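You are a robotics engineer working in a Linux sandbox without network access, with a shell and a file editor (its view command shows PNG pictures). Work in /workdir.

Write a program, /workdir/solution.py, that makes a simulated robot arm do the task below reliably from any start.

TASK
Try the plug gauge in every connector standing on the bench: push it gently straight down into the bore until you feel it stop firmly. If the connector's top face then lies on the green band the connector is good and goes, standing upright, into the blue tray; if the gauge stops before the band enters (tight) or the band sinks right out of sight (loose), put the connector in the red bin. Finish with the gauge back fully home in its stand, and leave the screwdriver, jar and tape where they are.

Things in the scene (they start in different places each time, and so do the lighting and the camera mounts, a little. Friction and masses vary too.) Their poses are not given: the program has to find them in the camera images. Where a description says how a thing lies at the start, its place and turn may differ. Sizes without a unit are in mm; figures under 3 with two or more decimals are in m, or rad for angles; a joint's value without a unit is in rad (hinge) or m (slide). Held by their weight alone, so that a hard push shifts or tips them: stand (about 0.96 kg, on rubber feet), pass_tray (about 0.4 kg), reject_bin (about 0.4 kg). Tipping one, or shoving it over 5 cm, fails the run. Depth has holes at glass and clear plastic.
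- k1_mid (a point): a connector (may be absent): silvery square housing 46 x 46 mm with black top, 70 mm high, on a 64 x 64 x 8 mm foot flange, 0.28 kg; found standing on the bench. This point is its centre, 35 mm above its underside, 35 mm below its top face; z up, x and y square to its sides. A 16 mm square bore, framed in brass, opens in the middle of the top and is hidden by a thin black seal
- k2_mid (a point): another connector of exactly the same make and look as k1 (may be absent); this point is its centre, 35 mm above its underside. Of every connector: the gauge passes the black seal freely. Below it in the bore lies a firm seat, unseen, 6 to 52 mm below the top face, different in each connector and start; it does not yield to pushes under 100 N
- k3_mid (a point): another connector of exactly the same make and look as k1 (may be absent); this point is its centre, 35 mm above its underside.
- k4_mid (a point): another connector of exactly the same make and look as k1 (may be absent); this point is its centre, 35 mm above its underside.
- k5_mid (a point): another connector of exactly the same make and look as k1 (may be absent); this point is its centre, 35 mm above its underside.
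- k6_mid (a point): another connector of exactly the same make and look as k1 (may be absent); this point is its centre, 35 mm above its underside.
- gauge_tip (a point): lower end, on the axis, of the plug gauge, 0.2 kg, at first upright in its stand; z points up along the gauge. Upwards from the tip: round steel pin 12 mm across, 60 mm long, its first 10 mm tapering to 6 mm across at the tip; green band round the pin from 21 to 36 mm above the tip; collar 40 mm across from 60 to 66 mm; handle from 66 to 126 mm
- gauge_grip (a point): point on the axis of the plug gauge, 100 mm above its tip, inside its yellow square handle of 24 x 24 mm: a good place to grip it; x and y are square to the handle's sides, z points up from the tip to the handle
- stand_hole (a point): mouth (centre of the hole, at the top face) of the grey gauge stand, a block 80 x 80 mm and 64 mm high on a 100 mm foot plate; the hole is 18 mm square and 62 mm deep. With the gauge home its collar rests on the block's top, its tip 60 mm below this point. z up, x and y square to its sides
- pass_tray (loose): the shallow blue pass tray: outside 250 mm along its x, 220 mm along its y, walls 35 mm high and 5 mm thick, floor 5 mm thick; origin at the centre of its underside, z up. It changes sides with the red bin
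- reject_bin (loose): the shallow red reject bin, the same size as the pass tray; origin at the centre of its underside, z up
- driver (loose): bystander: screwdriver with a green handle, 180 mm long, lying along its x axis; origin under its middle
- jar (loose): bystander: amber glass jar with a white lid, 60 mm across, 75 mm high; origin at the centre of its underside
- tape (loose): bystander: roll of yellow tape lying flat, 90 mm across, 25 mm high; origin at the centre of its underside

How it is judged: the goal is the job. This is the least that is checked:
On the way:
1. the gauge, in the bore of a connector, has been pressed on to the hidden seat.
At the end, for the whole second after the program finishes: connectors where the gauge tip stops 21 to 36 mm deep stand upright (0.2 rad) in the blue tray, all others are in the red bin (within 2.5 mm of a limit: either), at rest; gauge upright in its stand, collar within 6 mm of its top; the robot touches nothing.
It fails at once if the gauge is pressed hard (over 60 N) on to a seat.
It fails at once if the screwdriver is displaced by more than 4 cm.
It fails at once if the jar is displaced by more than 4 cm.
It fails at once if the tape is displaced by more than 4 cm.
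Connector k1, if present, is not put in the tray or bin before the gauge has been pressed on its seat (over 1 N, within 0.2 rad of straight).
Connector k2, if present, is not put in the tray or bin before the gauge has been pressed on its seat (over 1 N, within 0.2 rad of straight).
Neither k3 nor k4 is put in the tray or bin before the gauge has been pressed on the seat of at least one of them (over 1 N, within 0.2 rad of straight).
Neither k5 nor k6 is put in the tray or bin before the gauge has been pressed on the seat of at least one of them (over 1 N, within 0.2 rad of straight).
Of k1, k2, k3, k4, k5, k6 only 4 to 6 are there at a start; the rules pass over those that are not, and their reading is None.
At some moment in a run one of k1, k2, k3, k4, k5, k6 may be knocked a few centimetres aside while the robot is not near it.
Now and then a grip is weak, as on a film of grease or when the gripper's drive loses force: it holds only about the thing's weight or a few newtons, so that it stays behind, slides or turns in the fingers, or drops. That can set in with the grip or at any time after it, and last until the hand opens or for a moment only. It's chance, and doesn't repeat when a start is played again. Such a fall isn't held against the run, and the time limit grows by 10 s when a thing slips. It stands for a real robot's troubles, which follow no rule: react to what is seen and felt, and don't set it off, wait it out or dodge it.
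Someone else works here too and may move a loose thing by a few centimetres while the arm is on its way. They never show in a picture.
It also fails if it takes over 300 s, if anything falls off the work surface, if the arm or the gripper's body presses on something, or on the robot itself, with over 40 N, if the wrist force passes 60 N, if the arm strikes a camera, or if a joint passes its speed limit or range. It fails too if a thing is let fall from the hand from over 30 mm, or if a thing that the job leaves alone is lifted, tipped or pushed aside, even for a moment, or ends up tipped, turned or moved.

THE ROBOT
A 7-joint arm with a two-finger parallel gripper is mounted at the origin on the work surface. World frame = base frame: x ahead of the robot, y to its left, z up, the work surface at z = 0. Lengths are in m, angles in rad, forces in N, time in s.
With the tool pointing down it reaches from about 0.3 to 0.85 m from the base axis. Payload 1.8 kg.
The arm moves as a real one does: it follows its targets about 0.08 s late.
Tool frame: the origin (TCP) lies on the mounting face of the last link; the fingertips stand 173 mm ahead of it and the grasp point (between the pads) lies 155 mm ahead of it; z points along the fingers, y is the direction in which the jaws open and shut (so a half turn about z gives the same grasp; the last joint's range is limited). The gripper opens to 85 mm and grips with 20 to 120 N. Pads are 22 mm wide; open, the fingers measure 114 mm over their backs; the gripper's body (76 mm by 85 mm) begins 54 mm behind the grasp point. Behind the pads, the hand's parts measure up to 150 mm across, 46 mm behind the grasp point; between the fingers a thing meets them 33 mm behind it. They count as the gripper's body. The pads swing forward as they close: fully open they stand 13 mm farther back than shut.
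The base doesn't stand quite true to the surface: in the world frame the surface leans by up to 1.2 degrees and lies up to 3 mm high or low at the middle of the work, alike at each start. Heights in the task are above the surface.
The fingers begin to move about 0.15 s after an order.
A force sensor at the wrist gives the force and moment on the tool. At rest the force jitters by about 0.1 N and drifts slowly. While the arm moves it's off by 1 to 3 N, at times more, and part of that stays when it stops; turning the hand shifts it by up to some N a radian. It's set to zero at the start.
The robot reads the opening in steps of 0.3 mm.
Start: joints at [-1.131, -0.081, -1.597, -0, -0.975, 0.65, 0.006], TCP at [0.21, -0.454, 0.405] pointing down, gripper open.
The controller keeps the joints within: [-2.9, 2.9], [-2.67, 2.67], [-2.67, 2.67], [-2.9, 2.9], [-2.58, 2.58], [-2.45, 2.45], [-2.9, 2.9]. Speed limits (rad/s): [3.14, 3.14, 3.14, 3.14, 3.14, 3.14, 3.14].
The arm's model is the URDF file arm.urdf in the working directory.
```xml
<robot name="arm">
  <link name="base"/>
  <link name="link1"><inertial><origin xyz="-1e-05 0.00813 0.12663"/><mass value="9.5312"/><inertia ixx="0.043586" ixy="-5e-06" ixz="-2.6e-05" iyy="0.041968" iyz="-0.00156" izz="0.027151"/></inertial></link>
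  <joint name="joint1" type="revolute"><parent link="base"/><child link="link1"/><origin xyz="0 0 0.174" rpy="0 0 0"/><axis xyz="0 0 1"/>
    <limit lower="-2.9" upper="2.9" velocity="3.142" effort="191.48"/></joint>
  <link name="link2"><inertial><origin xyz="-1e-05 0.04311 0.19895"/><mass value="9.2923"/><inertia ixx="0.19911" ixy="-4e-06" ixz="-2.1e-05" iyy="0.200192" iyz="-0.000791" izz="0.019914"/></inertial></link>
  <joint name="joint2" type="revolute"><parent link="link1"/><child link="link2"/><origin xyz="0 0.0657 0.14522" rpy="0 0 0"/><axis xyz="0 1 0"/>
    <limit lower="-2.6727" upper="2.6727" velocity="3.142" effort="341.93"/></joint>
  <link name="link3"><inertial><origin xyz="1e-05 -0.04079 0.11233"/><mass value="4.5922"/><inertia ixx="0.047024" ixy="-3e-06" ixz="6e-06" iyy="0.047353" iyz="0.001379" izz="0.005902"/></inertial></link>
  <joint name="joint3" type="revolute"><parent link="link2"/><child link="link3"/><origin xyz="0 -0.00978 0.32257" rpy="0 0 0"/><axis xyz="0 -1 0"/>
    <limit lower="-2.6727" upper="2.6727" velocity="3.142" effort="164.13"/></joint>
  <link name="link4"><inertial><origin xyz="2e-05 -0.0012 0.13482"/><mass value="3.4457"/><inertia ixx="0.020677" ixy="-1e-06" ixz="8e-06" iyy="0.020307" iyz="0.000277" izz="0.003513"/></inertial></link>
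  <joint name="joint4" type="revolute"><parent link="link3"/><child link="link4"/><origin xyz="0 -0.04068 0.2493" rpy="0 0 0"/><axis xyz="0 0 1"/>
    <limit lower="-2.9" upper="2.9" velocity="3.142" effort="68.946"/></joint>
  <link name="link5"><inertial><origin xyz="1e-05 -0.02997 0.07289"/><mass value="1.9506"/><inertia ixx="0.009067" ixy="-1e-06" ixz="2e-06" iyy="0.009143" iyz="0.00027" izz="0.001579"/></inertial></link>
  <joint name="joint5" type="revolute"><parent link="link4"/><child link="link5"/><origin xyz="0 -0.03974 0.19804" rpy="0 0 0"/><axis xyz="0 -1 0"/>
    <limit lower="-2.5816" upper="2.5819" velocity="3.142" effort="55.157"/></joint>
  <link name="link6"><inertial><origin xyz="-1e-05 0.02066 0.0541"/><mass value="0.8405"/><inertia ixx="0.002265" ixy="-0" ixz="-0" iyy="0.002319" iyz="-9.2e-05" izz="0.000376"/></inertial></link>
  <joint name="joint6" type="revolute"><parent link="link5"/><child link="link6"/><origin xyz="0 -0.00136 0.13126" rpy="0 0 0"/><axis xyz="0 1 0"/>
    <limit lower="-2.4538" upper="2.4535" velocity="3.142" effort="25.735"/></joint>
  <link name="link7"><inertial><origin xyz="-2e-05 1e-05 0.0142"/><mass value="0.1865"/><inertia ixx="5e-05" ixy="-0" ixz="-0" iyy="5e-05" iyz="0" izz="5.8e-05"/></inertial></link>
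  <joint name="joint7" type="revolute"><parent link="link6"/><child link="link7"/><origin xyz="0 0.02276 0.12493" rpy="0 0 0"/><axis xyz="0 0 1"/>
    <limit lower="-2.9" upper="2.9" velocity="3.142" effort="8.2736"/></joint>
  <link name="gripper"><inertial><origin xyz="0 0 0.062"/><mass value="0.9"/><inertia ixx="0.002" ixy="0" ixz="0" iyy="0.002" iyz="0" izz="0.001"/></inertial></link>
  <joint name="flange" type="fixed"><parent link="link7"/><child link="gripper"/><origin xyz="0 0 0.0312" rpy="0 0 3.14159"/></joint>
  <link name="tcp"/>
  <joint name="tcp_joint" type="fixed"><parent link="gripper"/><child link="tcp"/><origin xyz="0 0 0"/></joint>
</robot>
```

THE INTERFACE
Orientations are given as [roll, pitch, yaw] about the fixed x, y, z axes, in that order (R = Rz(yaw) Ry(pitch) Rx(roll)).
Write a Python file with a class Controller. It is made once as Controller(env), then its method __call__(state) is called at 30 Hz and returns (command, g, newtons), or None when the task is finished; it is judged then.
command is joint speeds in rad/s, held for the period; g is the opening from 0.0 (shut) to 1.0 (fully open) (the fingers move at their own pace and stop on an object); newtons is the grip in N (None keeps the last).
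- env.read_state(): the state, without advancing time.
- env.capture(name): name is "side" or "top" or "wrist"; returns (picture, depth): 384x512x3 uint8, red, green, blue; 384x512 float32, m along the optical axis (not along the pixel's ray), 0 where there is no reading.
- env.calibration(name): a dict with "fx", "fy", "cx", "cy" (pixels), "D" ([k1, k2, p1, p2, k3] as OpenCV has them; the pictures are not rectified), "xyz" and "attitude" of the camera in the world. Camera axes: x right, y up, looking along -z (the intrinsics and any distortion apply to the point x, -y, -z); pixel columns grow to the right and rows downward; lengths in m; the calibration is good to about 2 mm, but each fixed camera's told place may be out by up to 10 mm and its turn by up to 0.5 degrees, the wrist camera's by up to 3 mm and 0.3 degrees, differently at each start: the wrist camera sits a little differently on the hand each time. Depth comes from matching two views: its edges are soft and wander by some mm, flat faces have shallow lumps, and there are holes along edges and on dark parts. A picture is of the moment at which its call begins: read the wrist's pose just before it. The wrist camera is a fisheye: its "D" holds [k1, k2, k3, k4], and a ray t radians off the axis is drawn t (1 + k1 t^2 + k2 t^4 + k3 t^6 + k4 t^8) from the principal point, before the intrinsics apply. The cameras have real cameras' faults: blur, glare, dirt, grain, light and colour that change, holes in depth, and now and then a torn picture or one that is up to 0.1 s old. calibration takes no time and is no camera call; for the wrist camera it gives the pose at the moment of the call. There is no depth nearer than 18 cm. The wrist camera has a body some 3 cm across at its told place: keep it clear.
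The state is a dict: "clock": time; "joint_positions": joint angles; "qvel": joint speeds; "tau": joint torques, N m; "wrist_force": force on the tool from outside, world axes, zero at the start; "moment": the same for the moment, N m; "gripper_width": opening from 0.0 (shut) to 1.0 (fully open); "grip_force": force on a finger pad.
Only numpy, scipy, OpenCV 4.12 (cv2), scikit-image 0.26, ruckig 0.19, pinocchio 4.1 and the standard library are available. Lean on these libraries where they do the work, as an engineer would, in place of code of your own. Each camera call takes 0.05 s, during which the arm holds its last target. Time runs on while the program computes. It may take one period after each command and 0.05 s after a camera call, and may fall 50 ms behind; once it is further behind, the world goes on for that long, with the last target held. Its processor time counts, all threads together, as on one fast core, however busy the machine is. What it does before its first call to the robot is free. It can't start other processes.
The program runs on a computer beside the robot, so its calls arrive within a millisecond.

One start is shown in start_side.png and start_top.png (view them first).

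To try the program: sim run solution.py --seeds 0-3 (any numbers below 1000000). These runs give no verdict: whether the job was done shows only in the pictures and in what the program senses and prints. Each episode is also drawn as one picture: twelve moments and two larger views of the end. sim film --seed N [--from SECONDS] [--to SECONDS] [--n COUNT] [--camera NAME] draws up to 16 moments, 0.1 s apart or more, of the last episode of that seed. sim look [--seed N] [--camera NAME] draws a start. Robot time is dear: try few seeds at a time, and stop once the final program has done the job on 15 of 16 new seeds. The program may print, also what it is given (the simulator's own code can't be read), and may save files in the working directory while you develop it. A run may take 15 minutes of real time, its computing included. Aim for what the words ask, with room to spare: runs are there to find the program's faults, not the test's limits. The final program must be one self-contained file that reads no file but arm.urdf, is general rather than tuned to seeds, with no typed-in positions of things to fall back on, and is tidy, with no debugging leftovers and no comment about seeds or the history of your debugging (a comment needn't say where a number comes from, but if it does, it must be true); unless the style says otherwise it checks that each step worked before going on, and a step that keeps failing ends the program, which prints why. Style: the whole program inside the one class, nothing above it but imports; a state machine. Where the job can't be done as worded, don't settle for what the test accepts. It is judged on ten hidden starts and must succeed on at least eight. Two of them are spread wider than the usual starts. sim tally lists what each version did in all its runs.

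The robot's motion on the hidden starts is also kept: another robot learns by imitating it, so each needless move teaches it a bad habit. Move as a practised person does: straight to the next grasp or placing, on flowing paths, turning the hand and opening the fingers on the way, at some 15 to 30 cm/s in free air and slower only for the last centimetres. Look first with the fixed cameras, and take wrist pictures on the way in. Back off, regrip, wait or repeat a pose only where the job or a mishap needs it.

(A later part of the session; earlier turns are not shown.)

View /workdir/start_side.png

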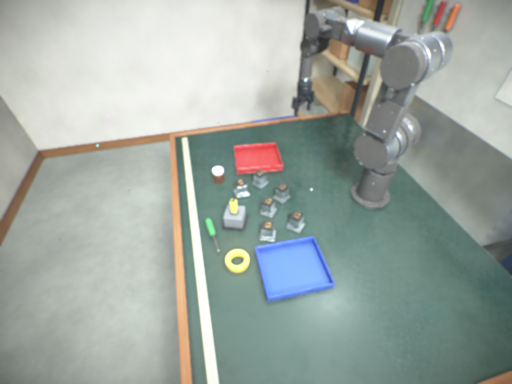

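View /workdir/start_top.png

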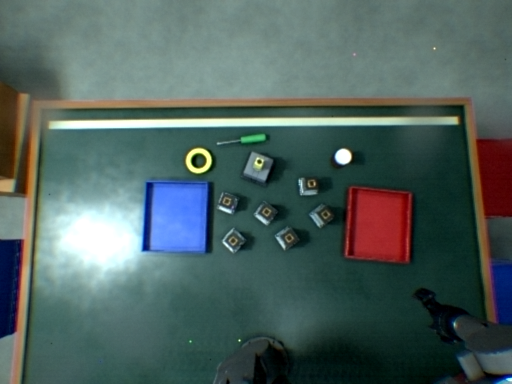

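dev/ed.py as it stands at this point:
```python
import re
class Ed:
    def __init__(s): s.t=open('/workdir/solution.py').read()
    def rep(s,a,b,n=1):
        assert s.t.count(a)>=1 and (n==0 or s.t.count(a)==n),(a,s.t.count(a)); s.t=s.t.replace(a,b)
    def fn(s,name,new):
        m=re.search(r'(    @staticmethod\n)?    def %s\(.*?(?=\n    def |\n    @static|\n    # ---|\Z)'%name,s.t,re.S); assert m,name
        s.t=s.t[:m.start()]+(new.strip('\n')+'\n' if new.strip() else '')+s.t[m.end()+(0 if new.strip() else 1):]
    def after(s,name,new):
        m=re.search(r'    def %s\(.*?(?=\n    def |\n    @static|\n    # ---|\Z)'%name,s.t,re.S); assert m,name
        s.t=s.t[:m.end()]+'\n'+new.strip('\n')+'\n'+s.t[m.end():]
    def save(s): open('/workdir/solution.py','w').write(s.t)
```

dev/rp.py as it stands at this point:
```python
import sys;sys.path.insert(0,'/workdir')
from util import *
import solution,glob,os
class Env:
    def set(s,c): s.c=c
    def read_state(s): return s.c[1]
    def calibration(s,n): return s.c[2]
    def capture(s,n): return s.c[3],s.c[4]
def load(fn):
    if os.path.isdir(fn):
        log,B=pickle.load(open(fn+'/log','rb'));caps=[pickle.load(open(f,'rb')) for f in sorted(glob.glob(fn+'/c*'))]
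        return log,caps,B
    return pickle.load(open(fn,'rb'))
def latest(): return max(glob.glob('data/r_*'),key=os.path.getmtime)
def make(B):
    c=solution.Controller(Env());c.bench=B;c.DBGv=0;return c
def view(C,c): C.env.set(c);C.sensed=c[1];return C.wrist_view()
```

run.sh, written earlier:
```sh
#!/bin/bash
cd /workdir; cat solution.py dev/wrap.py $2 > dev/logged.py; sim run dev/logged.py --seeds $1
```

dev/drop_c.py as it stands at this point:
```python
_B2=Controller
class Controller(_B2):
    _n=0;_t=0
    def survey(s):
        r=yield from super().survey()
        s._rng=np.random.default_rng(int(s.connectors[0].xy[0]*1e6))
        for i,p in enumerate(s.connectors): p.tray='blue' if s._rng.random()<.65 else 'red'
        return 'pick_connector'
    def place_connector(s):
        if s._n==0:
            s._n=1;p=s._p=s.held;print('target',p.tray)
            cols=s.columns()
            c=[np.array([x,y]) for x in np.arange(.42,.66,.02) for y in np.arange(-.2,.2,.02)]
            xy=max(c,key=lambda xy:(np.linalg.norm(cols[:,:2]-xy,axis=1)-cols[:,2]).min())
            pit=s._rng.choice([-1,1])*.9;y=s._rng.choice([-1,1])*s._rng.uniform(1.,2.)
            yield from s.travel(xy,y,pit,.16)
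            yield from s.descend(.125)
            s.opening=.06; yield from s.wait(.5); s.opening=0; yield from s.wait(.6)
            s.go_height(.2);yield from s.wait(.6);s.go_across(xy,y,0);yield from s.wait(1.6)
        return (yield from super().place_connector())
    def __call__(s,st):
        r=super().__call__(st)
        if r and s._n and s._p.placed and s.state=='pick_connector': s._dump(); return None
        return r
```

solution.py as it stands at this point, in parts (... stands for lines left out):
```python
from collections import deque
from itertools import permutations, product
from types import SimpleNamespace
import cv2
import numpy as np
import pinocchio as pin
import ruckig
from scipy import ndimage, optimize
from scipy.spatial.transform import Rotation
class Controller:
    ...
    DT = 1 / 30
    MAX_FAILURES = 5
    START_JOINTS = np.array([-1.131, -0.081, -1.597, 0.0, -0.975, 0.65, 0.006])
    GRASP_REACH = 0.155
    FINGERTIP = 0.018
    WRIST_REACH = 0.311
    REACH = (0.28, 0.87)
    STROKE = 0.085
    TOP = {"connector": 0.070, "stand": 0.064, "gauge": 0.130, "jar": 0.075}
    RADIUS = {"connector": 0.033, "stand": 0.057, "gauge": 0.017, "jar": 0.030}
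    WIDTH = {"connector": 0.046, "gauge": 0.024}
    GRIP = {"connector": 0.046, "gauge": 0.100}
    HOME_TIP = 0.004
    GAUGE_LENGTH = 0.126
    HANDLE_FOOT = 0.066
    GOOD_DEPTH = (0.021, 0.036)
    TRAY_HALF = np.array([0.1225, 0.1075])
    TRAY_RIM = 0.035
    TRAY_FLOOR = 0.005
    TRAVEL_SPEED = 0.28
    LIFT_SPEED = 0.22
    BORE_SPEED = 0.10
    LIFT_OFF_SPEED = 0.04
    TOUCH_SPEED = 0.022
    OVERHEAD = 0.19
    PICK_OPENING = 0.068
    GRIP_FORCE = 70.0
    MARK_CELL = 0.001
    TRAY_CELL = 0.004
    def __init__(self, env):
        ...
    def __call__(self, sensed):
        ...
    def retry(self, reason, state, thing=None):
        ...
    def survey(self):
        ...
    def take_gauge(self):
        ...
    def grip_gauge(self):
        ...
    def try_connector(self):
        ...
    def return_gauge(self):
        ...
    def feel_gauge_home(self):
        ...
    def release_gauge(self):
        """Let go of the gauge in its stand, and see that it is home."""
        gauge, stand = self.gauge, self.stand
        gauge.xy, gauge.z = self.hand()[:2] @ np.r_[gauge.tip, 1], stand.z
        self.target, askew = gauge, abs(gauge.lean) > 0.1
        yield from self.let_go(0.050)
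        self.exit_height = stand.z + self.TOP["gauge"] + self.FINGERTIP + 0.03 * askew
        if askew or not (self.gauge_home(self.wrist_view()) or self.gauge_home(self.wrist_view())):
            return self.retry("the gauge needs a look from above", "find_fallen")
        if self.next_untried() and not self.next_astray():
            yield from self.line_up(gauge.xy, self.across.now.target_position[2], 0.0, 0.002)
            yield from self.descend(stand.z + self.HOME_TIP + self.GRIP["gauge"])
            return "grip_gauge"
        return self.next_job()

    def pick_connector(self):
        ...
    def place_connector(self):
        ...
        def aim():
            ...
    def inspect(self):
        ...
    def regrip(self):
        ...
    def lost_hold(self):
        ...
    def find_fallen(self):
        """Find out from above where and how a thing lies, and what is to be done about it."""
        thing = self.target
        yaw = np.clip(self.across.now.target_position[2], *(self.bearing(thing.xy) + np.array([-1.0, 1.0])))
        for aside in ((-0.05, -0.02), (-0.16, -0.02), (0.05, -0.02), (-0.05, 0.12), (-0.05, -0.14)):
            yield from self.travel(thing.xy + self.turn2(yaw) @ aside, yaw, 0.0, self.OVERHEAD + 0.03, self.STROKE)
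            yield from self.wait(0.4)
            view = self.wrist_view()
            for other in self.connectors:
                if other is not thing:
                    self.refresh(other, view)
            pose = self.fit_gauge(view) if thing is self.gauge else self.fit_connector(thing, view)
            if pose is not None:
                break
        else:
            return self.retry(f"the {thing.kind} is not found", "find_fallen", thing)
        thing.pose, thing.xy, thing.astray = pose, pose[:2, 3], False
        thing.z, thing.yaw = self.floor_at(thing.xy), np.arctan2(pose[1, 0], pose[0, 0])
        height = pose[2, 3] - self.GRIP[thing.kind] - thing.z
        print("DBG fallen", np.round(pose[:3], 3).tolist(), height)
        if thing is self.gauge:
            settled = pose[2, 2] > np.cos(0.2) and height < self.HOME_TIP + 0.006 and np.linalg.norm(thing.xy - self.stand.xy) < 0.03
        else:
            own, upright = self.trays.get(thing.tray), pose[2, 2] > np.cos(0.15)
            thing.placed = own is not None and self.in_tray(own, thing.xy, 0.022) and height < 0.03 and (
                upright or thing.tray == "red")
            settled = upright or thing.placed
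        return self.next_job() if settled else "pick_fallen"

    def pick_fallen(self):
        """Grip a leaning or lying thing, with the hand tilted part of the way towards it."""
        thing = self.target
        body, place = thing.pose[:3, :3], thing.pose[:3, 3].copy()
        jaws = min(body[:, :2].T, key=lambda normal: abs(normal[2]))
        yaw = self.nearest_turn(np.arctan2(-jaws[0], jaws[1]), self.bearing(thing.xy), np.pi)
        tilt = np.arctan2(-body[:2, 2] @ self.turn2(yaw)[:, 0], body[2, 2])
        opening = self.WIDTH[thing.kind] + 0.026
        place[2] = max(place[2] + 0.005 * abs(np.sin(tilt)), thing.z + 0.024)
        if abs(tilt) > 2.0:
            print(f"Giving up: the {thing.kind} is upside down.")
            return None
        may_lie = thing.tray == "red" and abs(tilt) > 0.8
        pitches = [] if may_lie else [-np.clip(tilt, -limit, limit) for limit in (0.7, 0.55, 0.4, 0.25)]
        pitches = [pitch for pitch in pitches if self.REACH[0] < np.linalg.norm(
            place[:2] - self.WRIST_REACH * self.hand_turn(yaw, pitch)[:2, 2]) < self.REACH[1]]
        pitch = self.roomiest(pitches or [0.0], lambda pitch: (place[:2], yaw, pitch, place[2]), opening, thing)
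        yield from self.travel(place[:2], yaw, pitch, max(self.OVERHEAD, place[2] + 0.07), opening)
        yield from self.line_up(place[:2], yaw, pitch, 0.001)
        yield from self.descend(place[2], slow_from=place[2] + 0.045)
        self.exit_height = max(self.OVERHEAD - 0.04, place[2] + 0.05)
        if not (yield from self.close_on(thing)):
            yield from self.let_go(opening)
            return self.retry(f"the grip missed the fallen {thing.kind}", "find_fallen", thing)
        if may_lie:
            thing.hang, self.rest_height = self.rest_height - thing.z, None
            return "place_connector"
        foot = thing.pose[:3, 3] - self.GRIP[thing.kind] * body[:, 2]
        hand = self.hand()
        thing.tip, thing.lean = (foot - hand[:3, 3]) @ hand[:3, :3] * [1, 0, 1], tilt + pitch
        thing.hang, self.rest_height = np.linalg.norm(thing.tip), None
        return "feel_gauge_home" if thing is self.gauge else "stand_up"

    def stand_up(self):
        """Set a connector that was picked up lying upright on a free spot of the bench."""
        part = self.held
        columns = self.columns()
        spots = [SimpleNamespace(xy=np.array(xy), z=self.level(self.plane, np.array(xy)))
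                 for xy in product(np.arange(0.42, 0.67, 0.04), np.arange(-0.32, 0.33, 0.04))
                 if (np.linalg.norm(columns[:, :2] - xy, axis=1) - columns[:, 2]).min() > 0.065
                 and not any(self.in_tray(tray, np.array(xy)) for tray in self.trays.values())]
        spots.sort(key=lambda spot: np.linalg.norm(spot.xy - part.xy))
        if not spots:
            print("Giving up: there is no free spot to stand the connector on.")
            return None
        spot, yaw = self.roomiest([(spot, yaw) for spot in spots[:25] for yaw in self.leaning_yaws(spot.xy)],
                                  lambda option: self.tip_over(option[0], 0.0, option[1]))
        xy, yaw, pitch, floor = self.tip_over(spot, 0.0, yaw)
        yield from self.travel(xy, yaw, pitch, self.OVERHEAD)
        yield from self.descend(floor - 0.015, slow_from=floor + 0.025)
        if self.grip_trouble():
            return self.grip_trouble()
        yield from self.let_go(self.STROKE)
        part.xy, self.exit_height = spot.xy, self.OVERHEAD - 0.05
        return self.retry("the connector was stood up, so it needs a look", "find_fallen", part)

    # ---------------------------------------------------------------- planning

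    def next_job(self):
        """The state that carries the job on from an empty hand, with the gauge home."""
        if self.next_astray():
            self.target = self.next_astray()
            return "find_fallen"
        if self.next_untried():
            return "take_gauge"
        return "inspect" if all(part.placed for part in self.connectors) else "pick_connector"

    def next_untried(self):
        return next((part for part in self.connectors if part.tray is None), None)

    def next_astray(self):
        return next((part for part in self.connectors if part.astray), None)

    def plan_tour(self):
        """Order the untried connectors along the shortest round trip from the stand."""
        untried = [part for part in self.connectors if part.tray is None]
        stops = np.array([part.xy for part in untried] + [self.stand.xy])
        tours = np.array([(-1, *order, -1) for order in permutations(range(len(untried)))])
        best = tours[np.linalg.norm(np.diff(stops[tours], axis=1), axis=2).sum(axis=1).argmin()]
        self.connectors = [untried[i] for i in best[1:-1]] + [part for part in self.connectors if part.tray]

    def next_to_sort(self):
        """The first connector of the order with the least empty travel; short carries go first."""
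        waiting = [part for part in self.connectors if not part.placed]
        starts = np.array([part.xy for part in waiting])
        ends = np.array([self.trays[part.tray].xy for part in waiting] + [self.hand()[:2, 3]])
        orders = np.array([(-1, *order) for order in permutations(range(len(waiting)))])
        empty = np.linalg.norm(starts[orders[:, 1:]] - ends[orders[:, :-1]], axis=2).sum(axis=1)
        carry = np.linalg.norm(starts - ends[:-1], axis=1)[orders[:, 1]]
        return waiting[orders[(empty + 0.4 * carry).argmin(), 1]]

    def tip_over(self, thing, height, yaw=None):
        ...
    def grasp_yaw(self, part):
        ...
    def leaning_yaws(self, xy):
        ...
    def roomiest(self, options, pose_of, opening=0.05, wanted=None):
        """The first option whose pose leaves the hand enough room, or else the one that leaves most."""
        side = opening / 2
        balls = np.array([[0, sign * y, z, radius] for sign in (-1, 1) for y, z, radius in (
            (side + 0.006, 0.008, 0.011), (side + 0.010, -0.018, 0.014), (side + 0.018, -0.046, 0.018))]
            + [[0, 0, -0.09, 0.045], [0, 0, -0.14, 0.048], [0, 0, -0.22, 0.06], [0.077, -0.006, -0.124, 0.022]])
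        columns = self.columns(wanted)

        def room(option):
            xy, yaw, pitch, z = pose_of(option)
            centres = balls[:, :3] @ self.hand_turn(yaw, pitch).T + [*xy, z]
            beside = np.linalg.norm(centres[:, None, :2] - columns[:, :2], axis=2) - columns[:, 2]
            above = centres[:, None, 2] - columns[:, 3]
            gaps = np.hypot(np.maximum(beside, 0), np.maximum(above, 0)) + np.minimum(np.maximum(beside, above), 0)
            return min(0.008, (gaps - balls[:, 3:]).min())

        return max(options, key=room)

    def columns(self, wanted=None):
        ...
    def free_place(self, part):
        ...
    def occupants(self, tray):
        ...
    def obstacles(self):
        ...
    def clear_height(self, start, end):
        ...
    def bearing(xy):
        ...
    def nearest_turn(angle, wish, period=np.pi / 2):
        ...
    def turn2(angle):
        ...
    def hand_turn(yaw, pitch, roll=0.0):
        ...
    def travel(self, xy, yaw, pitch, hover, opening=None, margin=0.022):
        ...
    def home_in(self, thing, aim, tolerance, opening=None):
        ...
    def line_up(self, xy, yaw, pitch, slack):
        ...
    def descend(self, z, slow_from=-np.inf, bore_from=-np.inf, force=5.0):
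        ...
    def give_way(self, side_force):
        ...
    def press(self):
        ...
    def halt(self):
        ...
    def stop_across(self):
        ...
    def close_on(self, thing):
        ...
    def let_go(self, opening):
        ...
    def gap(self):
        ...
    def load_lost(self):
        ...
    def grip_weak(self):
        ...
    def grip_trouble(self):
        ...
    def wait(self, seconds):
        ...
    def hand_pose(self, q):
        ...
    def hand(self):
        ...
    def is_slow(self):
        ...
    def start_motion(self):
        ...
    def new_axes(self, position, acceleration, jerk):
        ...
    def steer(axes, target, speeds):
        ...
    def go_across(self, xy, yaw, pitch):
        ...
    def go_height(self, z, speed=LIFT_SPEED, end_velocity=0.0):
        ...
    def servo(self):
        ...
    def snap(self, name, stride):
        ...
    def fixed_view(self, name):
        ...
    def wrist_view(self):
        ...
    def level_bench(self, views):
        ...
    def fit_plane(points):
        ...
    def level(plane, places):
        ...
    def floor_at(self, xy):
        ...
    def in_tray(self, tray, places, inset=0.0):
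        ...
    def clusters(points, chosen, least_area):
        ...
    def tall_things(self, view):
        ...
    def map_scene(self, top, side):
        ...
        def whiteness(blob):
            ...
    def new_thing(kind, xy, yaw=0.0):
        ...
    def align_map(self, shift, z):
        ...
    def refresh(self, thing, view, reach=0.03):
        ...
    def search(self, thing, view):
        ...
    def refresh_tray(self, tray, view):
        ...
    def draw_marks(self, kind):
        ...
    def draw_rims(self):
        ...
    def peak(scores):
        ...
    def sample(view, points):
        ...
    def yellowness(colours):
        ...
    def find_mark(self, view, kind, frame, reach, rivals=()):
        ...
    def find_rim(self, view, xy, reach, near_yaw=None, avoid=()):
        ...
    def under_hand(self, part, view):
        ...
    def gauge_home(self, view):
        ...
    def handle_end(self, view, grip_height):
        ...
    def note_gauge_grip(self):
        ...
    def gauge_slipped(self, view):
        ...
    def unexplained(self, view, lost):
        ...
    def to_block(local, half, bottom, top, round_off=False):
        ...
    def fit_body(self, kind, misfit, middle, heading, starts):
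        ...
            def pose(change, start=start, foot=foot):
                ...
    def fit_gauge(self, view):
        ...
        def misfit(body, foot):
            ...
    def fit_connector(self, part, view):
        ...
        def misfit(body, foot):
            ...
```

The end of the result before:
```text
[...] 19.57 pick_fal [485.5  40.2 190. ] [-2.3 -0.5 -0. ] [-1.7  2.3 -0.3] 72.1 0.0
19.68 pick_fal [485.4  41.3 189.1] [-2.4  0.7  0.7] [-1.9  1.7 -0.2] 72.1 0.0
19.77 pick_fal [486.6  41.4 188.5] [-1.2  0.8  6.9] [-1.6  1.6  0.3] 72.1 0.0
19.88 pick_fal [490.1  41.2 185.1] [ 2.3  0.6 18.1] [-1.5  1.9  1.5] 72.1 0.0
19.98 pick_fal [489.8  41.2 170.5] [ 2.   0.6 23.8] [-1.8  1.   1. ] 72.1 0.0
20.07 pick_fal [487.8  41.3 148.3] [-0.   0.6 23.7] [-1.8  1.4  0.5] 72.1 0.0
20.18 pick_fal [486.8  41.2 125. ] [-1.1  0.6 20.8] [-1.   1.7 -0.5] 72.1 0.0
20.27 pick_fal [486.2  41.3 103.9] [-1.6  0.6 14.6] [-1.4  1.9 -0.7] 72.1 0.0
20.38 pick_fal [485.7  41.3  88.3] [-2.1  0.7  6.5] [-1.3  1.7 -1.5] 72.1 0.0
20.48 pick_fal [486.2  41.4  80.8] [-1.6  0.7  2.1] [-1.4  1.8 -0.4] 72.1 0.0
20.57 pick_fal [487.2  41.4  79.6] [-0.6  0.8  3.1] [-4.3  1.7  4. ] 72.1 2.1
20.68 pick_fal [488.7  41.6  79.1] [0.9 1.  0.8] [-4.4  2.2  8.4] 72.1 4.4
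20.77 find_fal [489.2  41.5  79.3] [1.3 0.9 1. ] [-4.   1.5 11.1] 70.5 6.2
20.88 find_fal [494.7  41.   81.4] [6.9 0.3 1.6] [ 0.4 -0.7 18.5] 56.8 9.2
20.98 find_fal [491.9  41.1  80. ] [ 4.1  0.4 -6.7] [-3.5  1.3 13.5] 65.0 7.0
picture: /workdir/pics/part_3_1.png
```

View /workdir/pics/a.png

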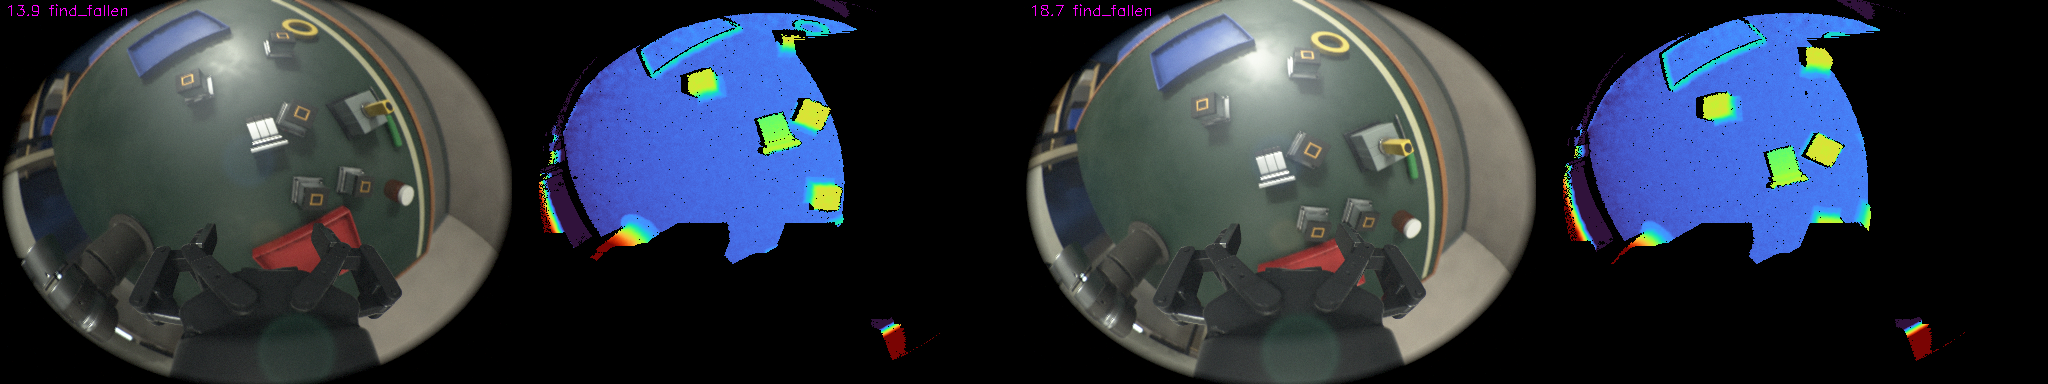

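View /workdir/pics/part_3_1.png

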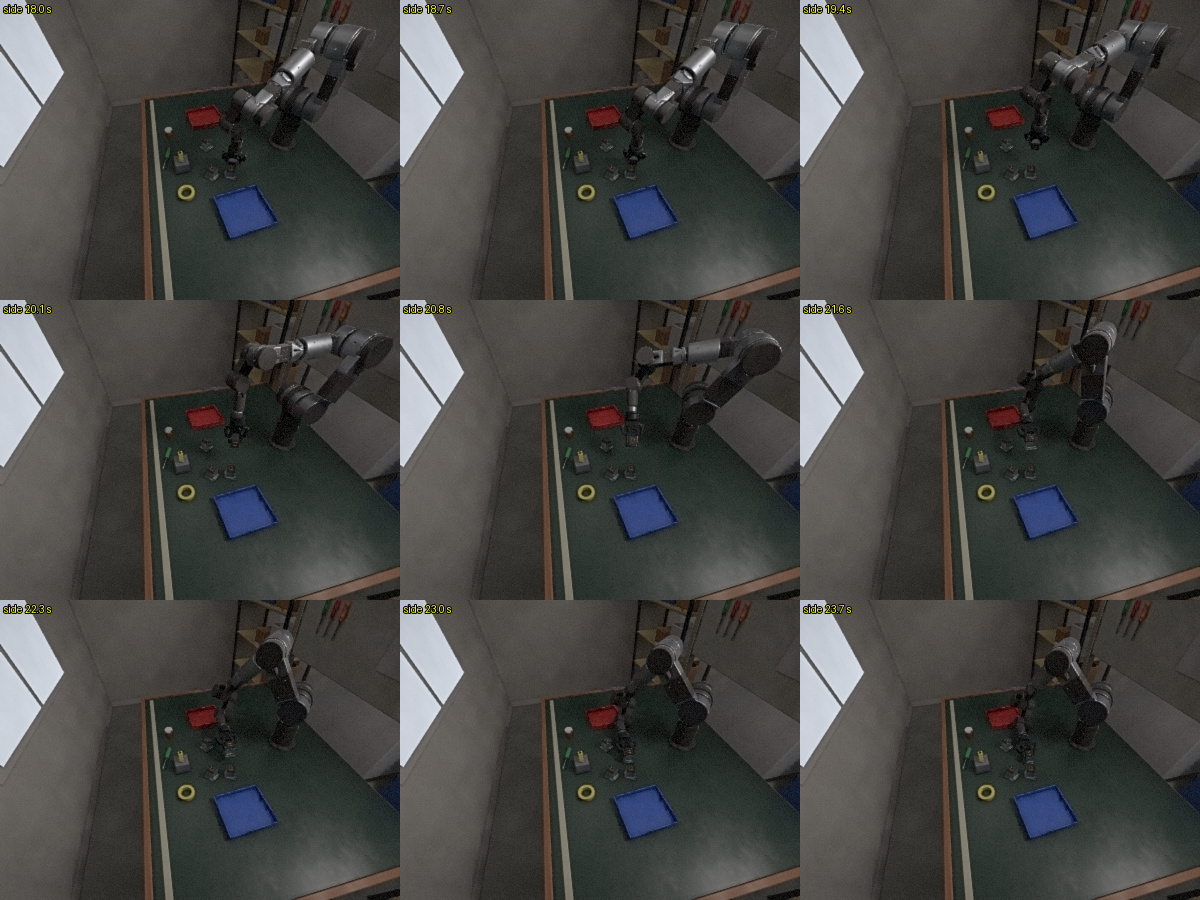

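```bash
cd /workdir; cat > dev/e9.py <<'E'
from ed import *
e=Ed()
e.fn('pick_fallen','''
    def pick_fallen(self):
        """Grip a leaning or lying thing; to be set upright, with the hand tilted part of the way to it."""
        thing = self.target
        body, place = thing.pose[:3, :3], thing.pose[:3, 3].copy()
        jaws = min(body[:, :2].T, key=lambda normal: abs(normal[2]))
        yaw = self.nearest_turn(np.arctan2(-jaws[0], jaws[1]), self.bearing(thing.xy), np.pi)
        tilt = np.arctan2(-body[:2, 2] @ self.turn2(yaw)[:, 0], body[2, 2])
        if abs(tilt) > 2.1 and thing.tray != "red":
            print(f"Giving up: the {thing.kind} is upside down.")
            return None
        place[2] = max(place[2] + 0.005 * abs(np.sin(tilt)), thing.z + 0.024)
        may_lie = thing.tray == "red" and abs(tilt) > 0.8
        pitches = [0.0] if may_lie else [-np.clip(tilt, -limit, limit) for limit in (0.7, 0.55, 0.4)]
        pitches = [pitch for pitch in pitches if self.REACH[0] < np.linalg.norm(
            place[:2] - self.WRIST_REACH * self.hand_turn(yaw, pitch)[:2, 2]) < self.REACH[1]] or pitches[-1:]
        opening = self.WIDTH[thing.kind] + 0.016
        pitch = self.roomiest(pitches, lambda pitch: (place[:2], yaw, pitch, place[2]), opening, thing)
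        yield from self.travel(place[:2], yaw, pitch, max(self.OVERHEAD, place[2] + 0.07), opening)
        yield from self.line_up(place[:2], yaw, pitch, 0.001)
        yield from self.descend(place[2], slow_from=max(place[2] + 0.045, thing.z + 0.1))
        self.exit_height = max(self.OVERHEAD - 0.04, place[2] + 0.05)
        if self.hand()[2, 3] > place[2] + 0.010:
            return self.retry(f"the hand is stopped short of the fallen {thing.kind}", "find_fallen", thing)
        if not (yield from self.close_on(thing)):
            yield from self.let_go(opening)
            return self.retry(f"the grip missed the fallen {thing.kind}", "find_fallen", thing)
        hand, thing.astray, self.rest_height = self.hand(), False, None
        if may_lie:
            thing.hang = hand[2, 3] - thing.z
            return "place_connector"
        foot = thing.pose[:3, 3] - self.GRIP[thing.kind] * body[:, 2]
        thing.tip, thing.lean = (foot - hand[:3, 3]) @ hand[:3, :3] * [1, 0, 1], tilt + pitch
        thing.hang = np.linalg.norm(thing.tip)
        return "feel_gauge_home" if thing is self.gauge else "stand_up"
''')
e.fn('stand_up','''
    def stand_up(self):
        """Set a connector that was picked up lying on its foot, on a free spot of the bench.

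        The hand's tilt is limited to keep the wrist off the bench; the connector rocks the rest of the way.
        """
        part, columns = self.held, self.columns()
        spots = [xy for xy in map(np.array, product(np.arange(0.42, 0.67, 0.04), np.arange(-0.32, 0.33, 0.04)))
                 if (np.linalg.norm(columns[:, :2] - xy, axis=1) - columns[:, 2]).min() > 0.065
                 and not any(self.in_tray(tray, xy) for tray in self.trays.values())]
        if not spots:
            print("Giving up: there is no free spot to stand the connector on.")
            return None
        spots.sort(key=lambda xy: np.linalg.norm(xy - part.xy))
        pitch = np.clip(part.lean, -1.0, 1.0)
        xy, yaw, pitch, floor = self.roomiest(
            [(xy, yaw, pitch, self.floor_at(xy) + part.hang) for xy in spots[:25] for yaw in self.leaning_yaws(xy)],
            lambda pose: pose, self.STROKE)
        yield from self.travel(xy, yaw, pitch, self.OVERHEAD)
        yield from self.descend(floor - 0.015, slow_from=floor + 0.025)
        if self.grip_trouble():
            return self.grip_trouble()
        yield from self.let_go(self.STROKE)
        part.xy, self.exit_height = xy, self.OVERHEAD - 0.05
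        return self.retry("the connector was stood up, so it needs a look", "find_fallen", part)
''')
e.rep('thing.pose, thing.xy, thing.astray = pose, pose[:2, 3], False','thing.pose, thing.xy = pose, pose[:2, 3]')
e.rep('''            settled = upright or thing.placed
        return self.next_job() if settled else "pick_fallen"
''','''            settled = upright or thing.placed
            thing.astray = not settled
        return self.next_job() if settled or self.can_wait(thing) else "pick_fallen"
''')
e.fn('next_astray','''
    def next_astray(self):
        return next((part for part in self.connectors if part.astray and not self.can_wait(part)), None)

    def can_wait(self, thing):
        """Whether it is a gauged connector lying on the bench, best left until the others make room."""
        return (thing.tray is not None and any(not (part.placed or part.astray) for part in self.connectors)
                and not any(self.in_tray(tray, thing.xy, -0.03) for tray in self.trays.values()))
''')
e.rep('waiting = [part for part in self.connectors if not part.placed]','waiting = [part for part in self.connectors if not (part.placed or part.astray)]')
e.rep('[0, 0, -0.22, 0.06], [0.077','[0, 0, -0.22, 0.06], [0, 0, -0.33, 0.09],\n               [0.077')
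e.save()
E
python dev/e9.py; sed -i "s/'blue' if s._rng.random()<.65 else 'red'/'blue'/; s/        return 'pick_connector'/        return 'pick_connector'\n    def can_wait(s,t): return False/" dev/drop_c.py; dev/run.sh 0-4 dev/drop_c.py > out1.txt;  grep -vE "DBG (fit|hand|hang|slip|tray|\[|[0-9.]+ conn)" out1.txt | cut -c1-200
```

```text
seed 0: ran (34.58 s, 0.37 s of it while the program computed)
  peaks (forces smoothed over 0.04 s; joint_speed as a share of its limit): {'wrist_N': 10.38, 'joint_speed': 0.56}
  printed:
    0.0 pick_connector
    target blue
    4.2 place_connector
    10.5 lost_hold
    10.7 s, lost_hold: the connector slid out of the fingers
    10.7 find_fallen
    DBG fallen [[0.021, -0.991, -0.129, 0.472], [-0.149, -0.13, 0.98, -0.065], [-0.989, -0.001, -0.151, 0.027]] -0.01972274305501169
    11.9 pick_fallen
    17.8 stand_up
    23.5 s, stand_up: the connector was stood up, so it needs a look
    23.5 find_fallen
    DBG fallen [[-0.98, -0.198, -0.0, 0.46], [0.198, -0.98, 0.007, -0.067], [-0.001, 0.007, 1.0, 0.047]] 9.632990669388624e-05
    26.3 pick_connector
    28.9 place_connector
    DBG 31.7 tray [-5.7 -1. ] 3.09 0.24
    DBG under [0.2 1.2] 0.91
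    DBG place -0.021829960522426473 True 0
    33.3 pick_connector
    log /workdir/data/r_21365840
seed 1: ran (36.16 s, 0.36 s of it while the program computed)
  peaks (forces smoothed over 0.04 s; joint_speed as a share of its limit): {'wrist_N': 10.2, 'joint_speed': 0.49}
  printed:
    0.0 pick_connector
    target blue
    4.7 place_connector
    11.0 lost_hold
    11.3 s, lost_hold: the connector slid out of the fingers
    11.3 find_fallen
    DBG fallen [[0.088, 0.837, -0.539, 0.502], [0.123, -0.546, -0.828, -0.143], [-0.988, 0.007, -0.151, 0.03]] -0.01961847900046014
    12.5 pick_fallen
    18.4 stand_up
    24.2 s, stand_up: the connector was stood up, so it needs a look
    24.2 find_fallen
    DBG fallen [[-0.255, 0.967, -0.013, 0.5], [-0.967, -0.255, 0.003, -0.163], [-0.0, 0.013, 1.0, 0.05]] 0.00025746170409766175
    26.9 pick_connector
    29.5 place_connector
    DBG 33.2 tray [  3.  -13.5] 0.05 0.11
    DBG under [ 0.  -1.7] 0.94
    DBG place 0.13519208445766234 True 0
    34.9 pick_connector
    log /workdir/data/r_21366527
seed 2: ran (36.84 s, 0.38 s of it while the program computed)
  peaks (forces smoothed over 0.04 s; joint_speed as a share of its limit): {'wrist_N': 9.43, 'joint_speed': 0.6}; upsets: ['k1 was moved 19 mm at 32.2 s']
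  printed:
    0.0 pick_connector
    target blue
    4.5 place_connector
    11.3 lost_hold
    11.5 s, lost_hold: the connector slid out of the fingers
    11.5 find_fallen
    DBG fallen [[0.038, 0.972, -0.234, 0.47], [0.154, -0.237, -0.959, -0.114], [-0.987, 0.0, -0.158, 0.029]] -0.019867446793564638
    13.0 pick_fallen
    18.9 stand_up
    24.8 s, stand_up: the connector was stood up, so it needs a look
    24.8 find_fallen
    DBG fallen [[-0.242, 0.97, 0.0, 0.458], [-0.97, -0.242, 0.0, -0.11], [0.0, 0.0, 1.0, 0.048]] -0.00046563478814165386
    27.6 pick_connector
    30.3 place_connector
    DBG 34.0 tray [-11.5  -0.8] 3.09 0.14
    DBG under [0.7 0.6] 0.9
    DBG place 0.015575823060817728 True 0
    35.5 pick_connector
    log /workdir/data/r_21367267
seed 3: ran (33.43 s, 0.33 s of it while the program computed)
  peaks (forces smoothed over 0.04 s; joint_speed as a share of its limit): {'wrist_N': 18.0, 'joint_speed': 0.6}; upsets: ['k1 was moved 25 mm at 0.8 s']
  printed:
    0.0 pick_connector
    target blue
    3.8 place_connector
    10.5 lost_hold
    10.7 s, lost_hold: the connector slid out of the fingers
    10.7 find_fallen
    DBG fallen [[0.032, -0.979, -0.202, 0.551], [-0.132, -0.204, 0.97, -0.086], [-0.991, -0.004, -0.135, 0.021]] -0.019452719487972517
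    11.8 pick_fallen
    17.1 stand_up
    22.0 s, stand_up: the connector was stood up, so it needs a look
    22.0 find_fallen
    DBG fallen [[0.22, -0.975, 0.006, 0.538], [0.975, 0.22, 0.003, -0.116], [-0.004, 0.006, 1.0, 0.039]] 0.00026969194495939444
    24.8 pick_connector
    27.4 place_connector
    DBG 30.6 tray [-1.3  4.3] 0.1 0.22
    DBG under [-0.4  0.7] 0.93
    DBG place 0.08083981633473514 True 0
    32.1 pick_connector
    log /workdir/data/r_21366031
seed 4: ran (35.08 s, 0.35 s of it while the program computed)
  peaks (forces smoothed over 0.04 s; joint_speed as a share of its limit): {'wrist_N': 11.07, 'joint_speed': 0.6}
  printed:
    0.0 pick_connector
    target blue
    4.1 place_connector
    10.4 lost_hold
    10.6 s, lost_hold: the connector slid out of the fingers
    10.6 find_fallen
    DBG fallen [[0.027, 0.979, -0.204, 0.397], [0.156, -0.206, -0.966, -0.235], [-0.987, -0.005, -0.158, 0.033]] -0.019418355071548772
    12.2 pick_fallen
    18.8 stand_up
    24.6 s, stand_up: the connector was stood up, so it needs a look
    24.6 find_fallen
    DBG fallen [[0.711, 0.703, -0.007, 0.424], [-0.703, 0.711, 0.001, -0.232], [0.005, 0.004, 1.0, 0.053]] 5.978333538055568e-05
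    27.4 pick_connector
    29.9 place_connector
    DBG 32.2 tray [ 8.3 -1. ] 3.12 0.23
    DBG under [-0.6  0. ] 0.72
    DBG place -0.06117830854546202 True 0
    33.8 pick_connector
    log /workdir/data/r_21385943
seed 0 drawn, picture: /workdir/pics/film_35_0.png
seed 1 drawn, picture: /workdir/pics/film_35_1.png
seed 2 drawn, picture: /workdir/pics/film_35_2.png
seed 3 drawn, picture: /workdir/pics/film_35_3.png
seed 4 drawn, picture: /workdir/pics/film_35_4.png
5 run
```

```bash
cd /workdir; cat > dev/a10.py <<'E'
from rp import *
import time,io,contextlib
seen=set()
for fn in sorted(glob.glob('data/r_2[01]*')):
    try: log,caps,B=load(fn)
    except Exception: continue
    if caps[1][0]!='side': continue
    k=round(caps[0][2]['xyz'][0],5)
    if k in seen: continue
    seen.add(k);C=make(np.eye(4));C.env.set(caps[0]);t=C.fixed_view('top');C.env.set(caps[1]);s=C.fixed_view('side');C.level_bench((t,s))
    T,S=C.tall_things(t),C.tall_things(s);print(fn,len(T),len(S))
    for b in S:
        o=min(T,key=lambda o:np.linalg.norm(o.xy-b.xy));print('   ',((b.xy-o.xy)*1e3).round(),round(o.area*1e6),round(b.area*1e6),round(o.top*1e3),round(b.top*1e3),o.white,b.white)
log,caps,B=load('data/r_21138606');C=make(B);C.trays={}
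c=[c for c in caps if c[5]=='try_connector'][2];view(C,c)
t=time.time();v=view(C,c);print('view',time.time()-t)
for r in (.012,.03,.07,.1):
    t=time.time();C.find_mark(v,'connector',v.hand,r);print(r,time.time()-t)
t=time.time();C.find_rim(v,v.hand[:2,3],(.08,.08),0.);print('rim',time.time()-t)
t=np.array([l[0]['clock'] for l in log]);G=np.array([C.hand_pose(l[0]['joint_positions'])[:3,3] for l in log]);V=np.linalg.norm(np.gradient(G,t,axis=0),axis=1)
img=np.full((900,1900,3),255,np.uint8)
for k in range(3):
    y0=280+300*k;cv2.line(img,(0,y0),(1900,y0),(0,0,0));x=(t-27*k)*70
    for val,col in((V*800,(255,0,0)),(G[:,2]*1000,(0,0,255))): cv2.polylines(img,[np.c_[x,y0-val].astype(np.int32)],False,col)
    for c in caps: cv2.circle(img,(int((c[1]['clock']-27*k)*70),y0+6),3,(0,150,0),-1)
cv2.imwrite('pics/a.png',img)
E
python dev/a10.py
```

View /workdir/pics/a.png

```text
data/r_20294598.pkl 8 8
    [-5.  7.] 1784 1481 73 70 98.0 110.0
    [-4.  1.] 1584 2147 74 71 115.0 119.0
    [-8.  2.] 1777 1626 71 71 94.0 106.0
    [-6.  9.] 1962 2108 73 70 114.0 128.0
    [-9.  6.] 1749 2227 74 72 110.0 123.0
    [-5. -0.] 1859 1253 73 70 85.0 122.5
    [-5. 10.] 5676 5477 123 121 166.0 172.5
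    [-4.  4.] 1815 1435 78 77 255.0 255.0
data/r_20511774.pkl 8 8
    [6. 9.] 1868 1756 72 70 71.0 129.0
    [11.  8.] 1630 1955 72 72 71.0 119.0
    [8. 9.] 1709 1341 73 68 48.0 103.0
    [ 5. 14.] 2080 2096 74 71 52.5 103.0
    [ 4. 13.] 1554 2042 76 72 48.0 101.0
    [7. 9.] 1749 2061 74 70 76.0 111.0
    [8. 8.] 5403 5157 125 119 128.0 158.5
    [ 8. 10.] 2108 1423 80 74 255.0 255.0
data/r_20512093.pkl 7 7
    [ 4. 19.] 1920 2248 71 73 93.0 61.5
    [ 1. 16.] 1821 1044 72 71 65.0 51.0
    [1. 8.] 1555 1711 70 74 98.5 53.0
    [-2. 14.] 1684 2127 71 71 82.0 54.0
    [ 1. 19.] 5821 5794 125 122 165.0 78.0
    [ 4. 14.] 1695 2311 69 72 108.0 55.0
    [3. 7.] 2215 1509 78 70 255.0 188.0
data/r_20519300.pkl 6 6
    [ 14. -10.] 1401 1815 74 71 138.5 67.0
    [14. -8.] 1495 1323 73 71 111.0 73.0
    [12. -8.] 1825 1676 75 76 108.0 74.0
    [11. -3.] 1525 1859 75 72 104.0 74.0
    [ 3. -4.] 5948 5532 125 123 179.5 107.0
    [ 8. -5.] 2047 1332 79 75 255.0 222.5
data/r_20520777.pkl 8 8
    [18.  7.] 1586 2476 70 71 63.0 50.0
    [ 5. -1.] 1738 1227 73 68 80.0 85.5
    [15.  2.] 1804 1771 73 72 86.0 69.0
    [1. 1.] 1599 2295 71 72 47.0 53.0
    [3. 3.] 1533 1795 73 75 65.5 64.0
    [4. 4.] 1976 2011 75 74 54.0 55.0
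    [3. 6.] 6126 5733 127 121 144.0 74.5
    [7. 7.] 2113 1729 79 80 255.0 196.5
data/r_20531943.pkl 6 6
    [ 8. 19.] 1586 1988 73 74 85.0 133.0
    [11. 23.] 1853 1854 71 68 69.0 134.0
    [10. 18.] 1719 1515 72 70 87.0 119.0
    [10. 13.] 1462 2103 70 70 92.0 145.0
    [ 9. 22.] 6214 5679 126 118 155.0 195.0
    [ 5. 20.] 2169 1674 78 77 255.0 255.0
data/r_20904868 8 7
    [ 3. -9.] 1412 1548 72 71 99.0 209.0
    [ 2. -0.] 1405 1780 71 74 116.0 236.0
    [ 5. -3.] 1525 1875 73 71 139.0 241.0
    [-0.  1.] 1291 1302 70 71 111.0 212.0
    [5. 2.] 1763 1685 74 73 118.5 221.0
    [6. 4.] 2011 1313 73 74 99.0 204.0
    [3. 2.] 5495 5798 125 120 170.0 251.0
data/r_21130908 6 6
    [3. 6.] 1543 1645 75 71 156.0 114.0
    [-7.  8.] 1812 2230 74 72 171.0 117.0
    [-4.  5.] 1757 2135 71 70 188.0 125.0
    [-5.  9.] 6007 5143 127 124 245.0 148.5
    [-9.  2.] 1350 2119 73 71 140.0 145.0
    [-5. 12.] 2101 1232 76 83 255.0 254.0
data/r_21138606 8 8
    [ 20. -11.] 1285 1908 72 74 247.0 90.0
    [21.  1.] 1794 1165 71 74 255.0 120.0
    [24. -1.] 1589 2413 75 72 203.0 98.0
    [22. -3.] 1805 1622 71 70 239.0 129.0
    [21.  2.] 1852 1241 74 71 232.5 95.0
    [28.  2.] 5996 5720 126 120 249.0 121.0
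    [23.  0.] 1558 1825 75 71 191.0 85.0
    [26. -4.] 2067 1483 82 76 255.0 244.0
data/r_21139476 7 7
    [9. 9.] 1844 1780 72 66 108.0 64.0
    [ 4. 16.] 1633 1858 72 75 122.0 74.0
    [ 2. 17.] 1774 1137 73 72 123.0 63.0
    [ 3. 18.] 1714 1415 71 71 107.0 65.0
    [ 8. 13.] 1659 2580 71 71 117.5 65.0
    [ 6. 16.] 5192 5993 129 130 191.0 78.0
    [15. 12.] 2069 1312 78 73 255.0 190.0
data/r_21140514 8 8
    [5. 6.] 1594 1858 73 71 93.0 74.0
    [10.  1.] 1705 1881 75 71 86.0 74.0
    [6. 1.] 2082 1763 73 72 114.0 80.5
    [4. 7.] 1457 1383 76 72 113.0 98.0
    [11. -1.] 1756 1894 72 70 100.0 103.5
    [12.  0.] 1605 2119 74 70 111.0 106.0
    [4. 6.] 5443 5687 124 124 195.0 166.0
    [12.  5.] 2269 1569 79 73 255.0 231.0
view 0.0013997554779052734
0.012 0.00467228889465332
0.03 0.001981019973754883
0.07 0.007620334625244141
0.1 0.011121511459350586
rim 0.0072307586669921875
```

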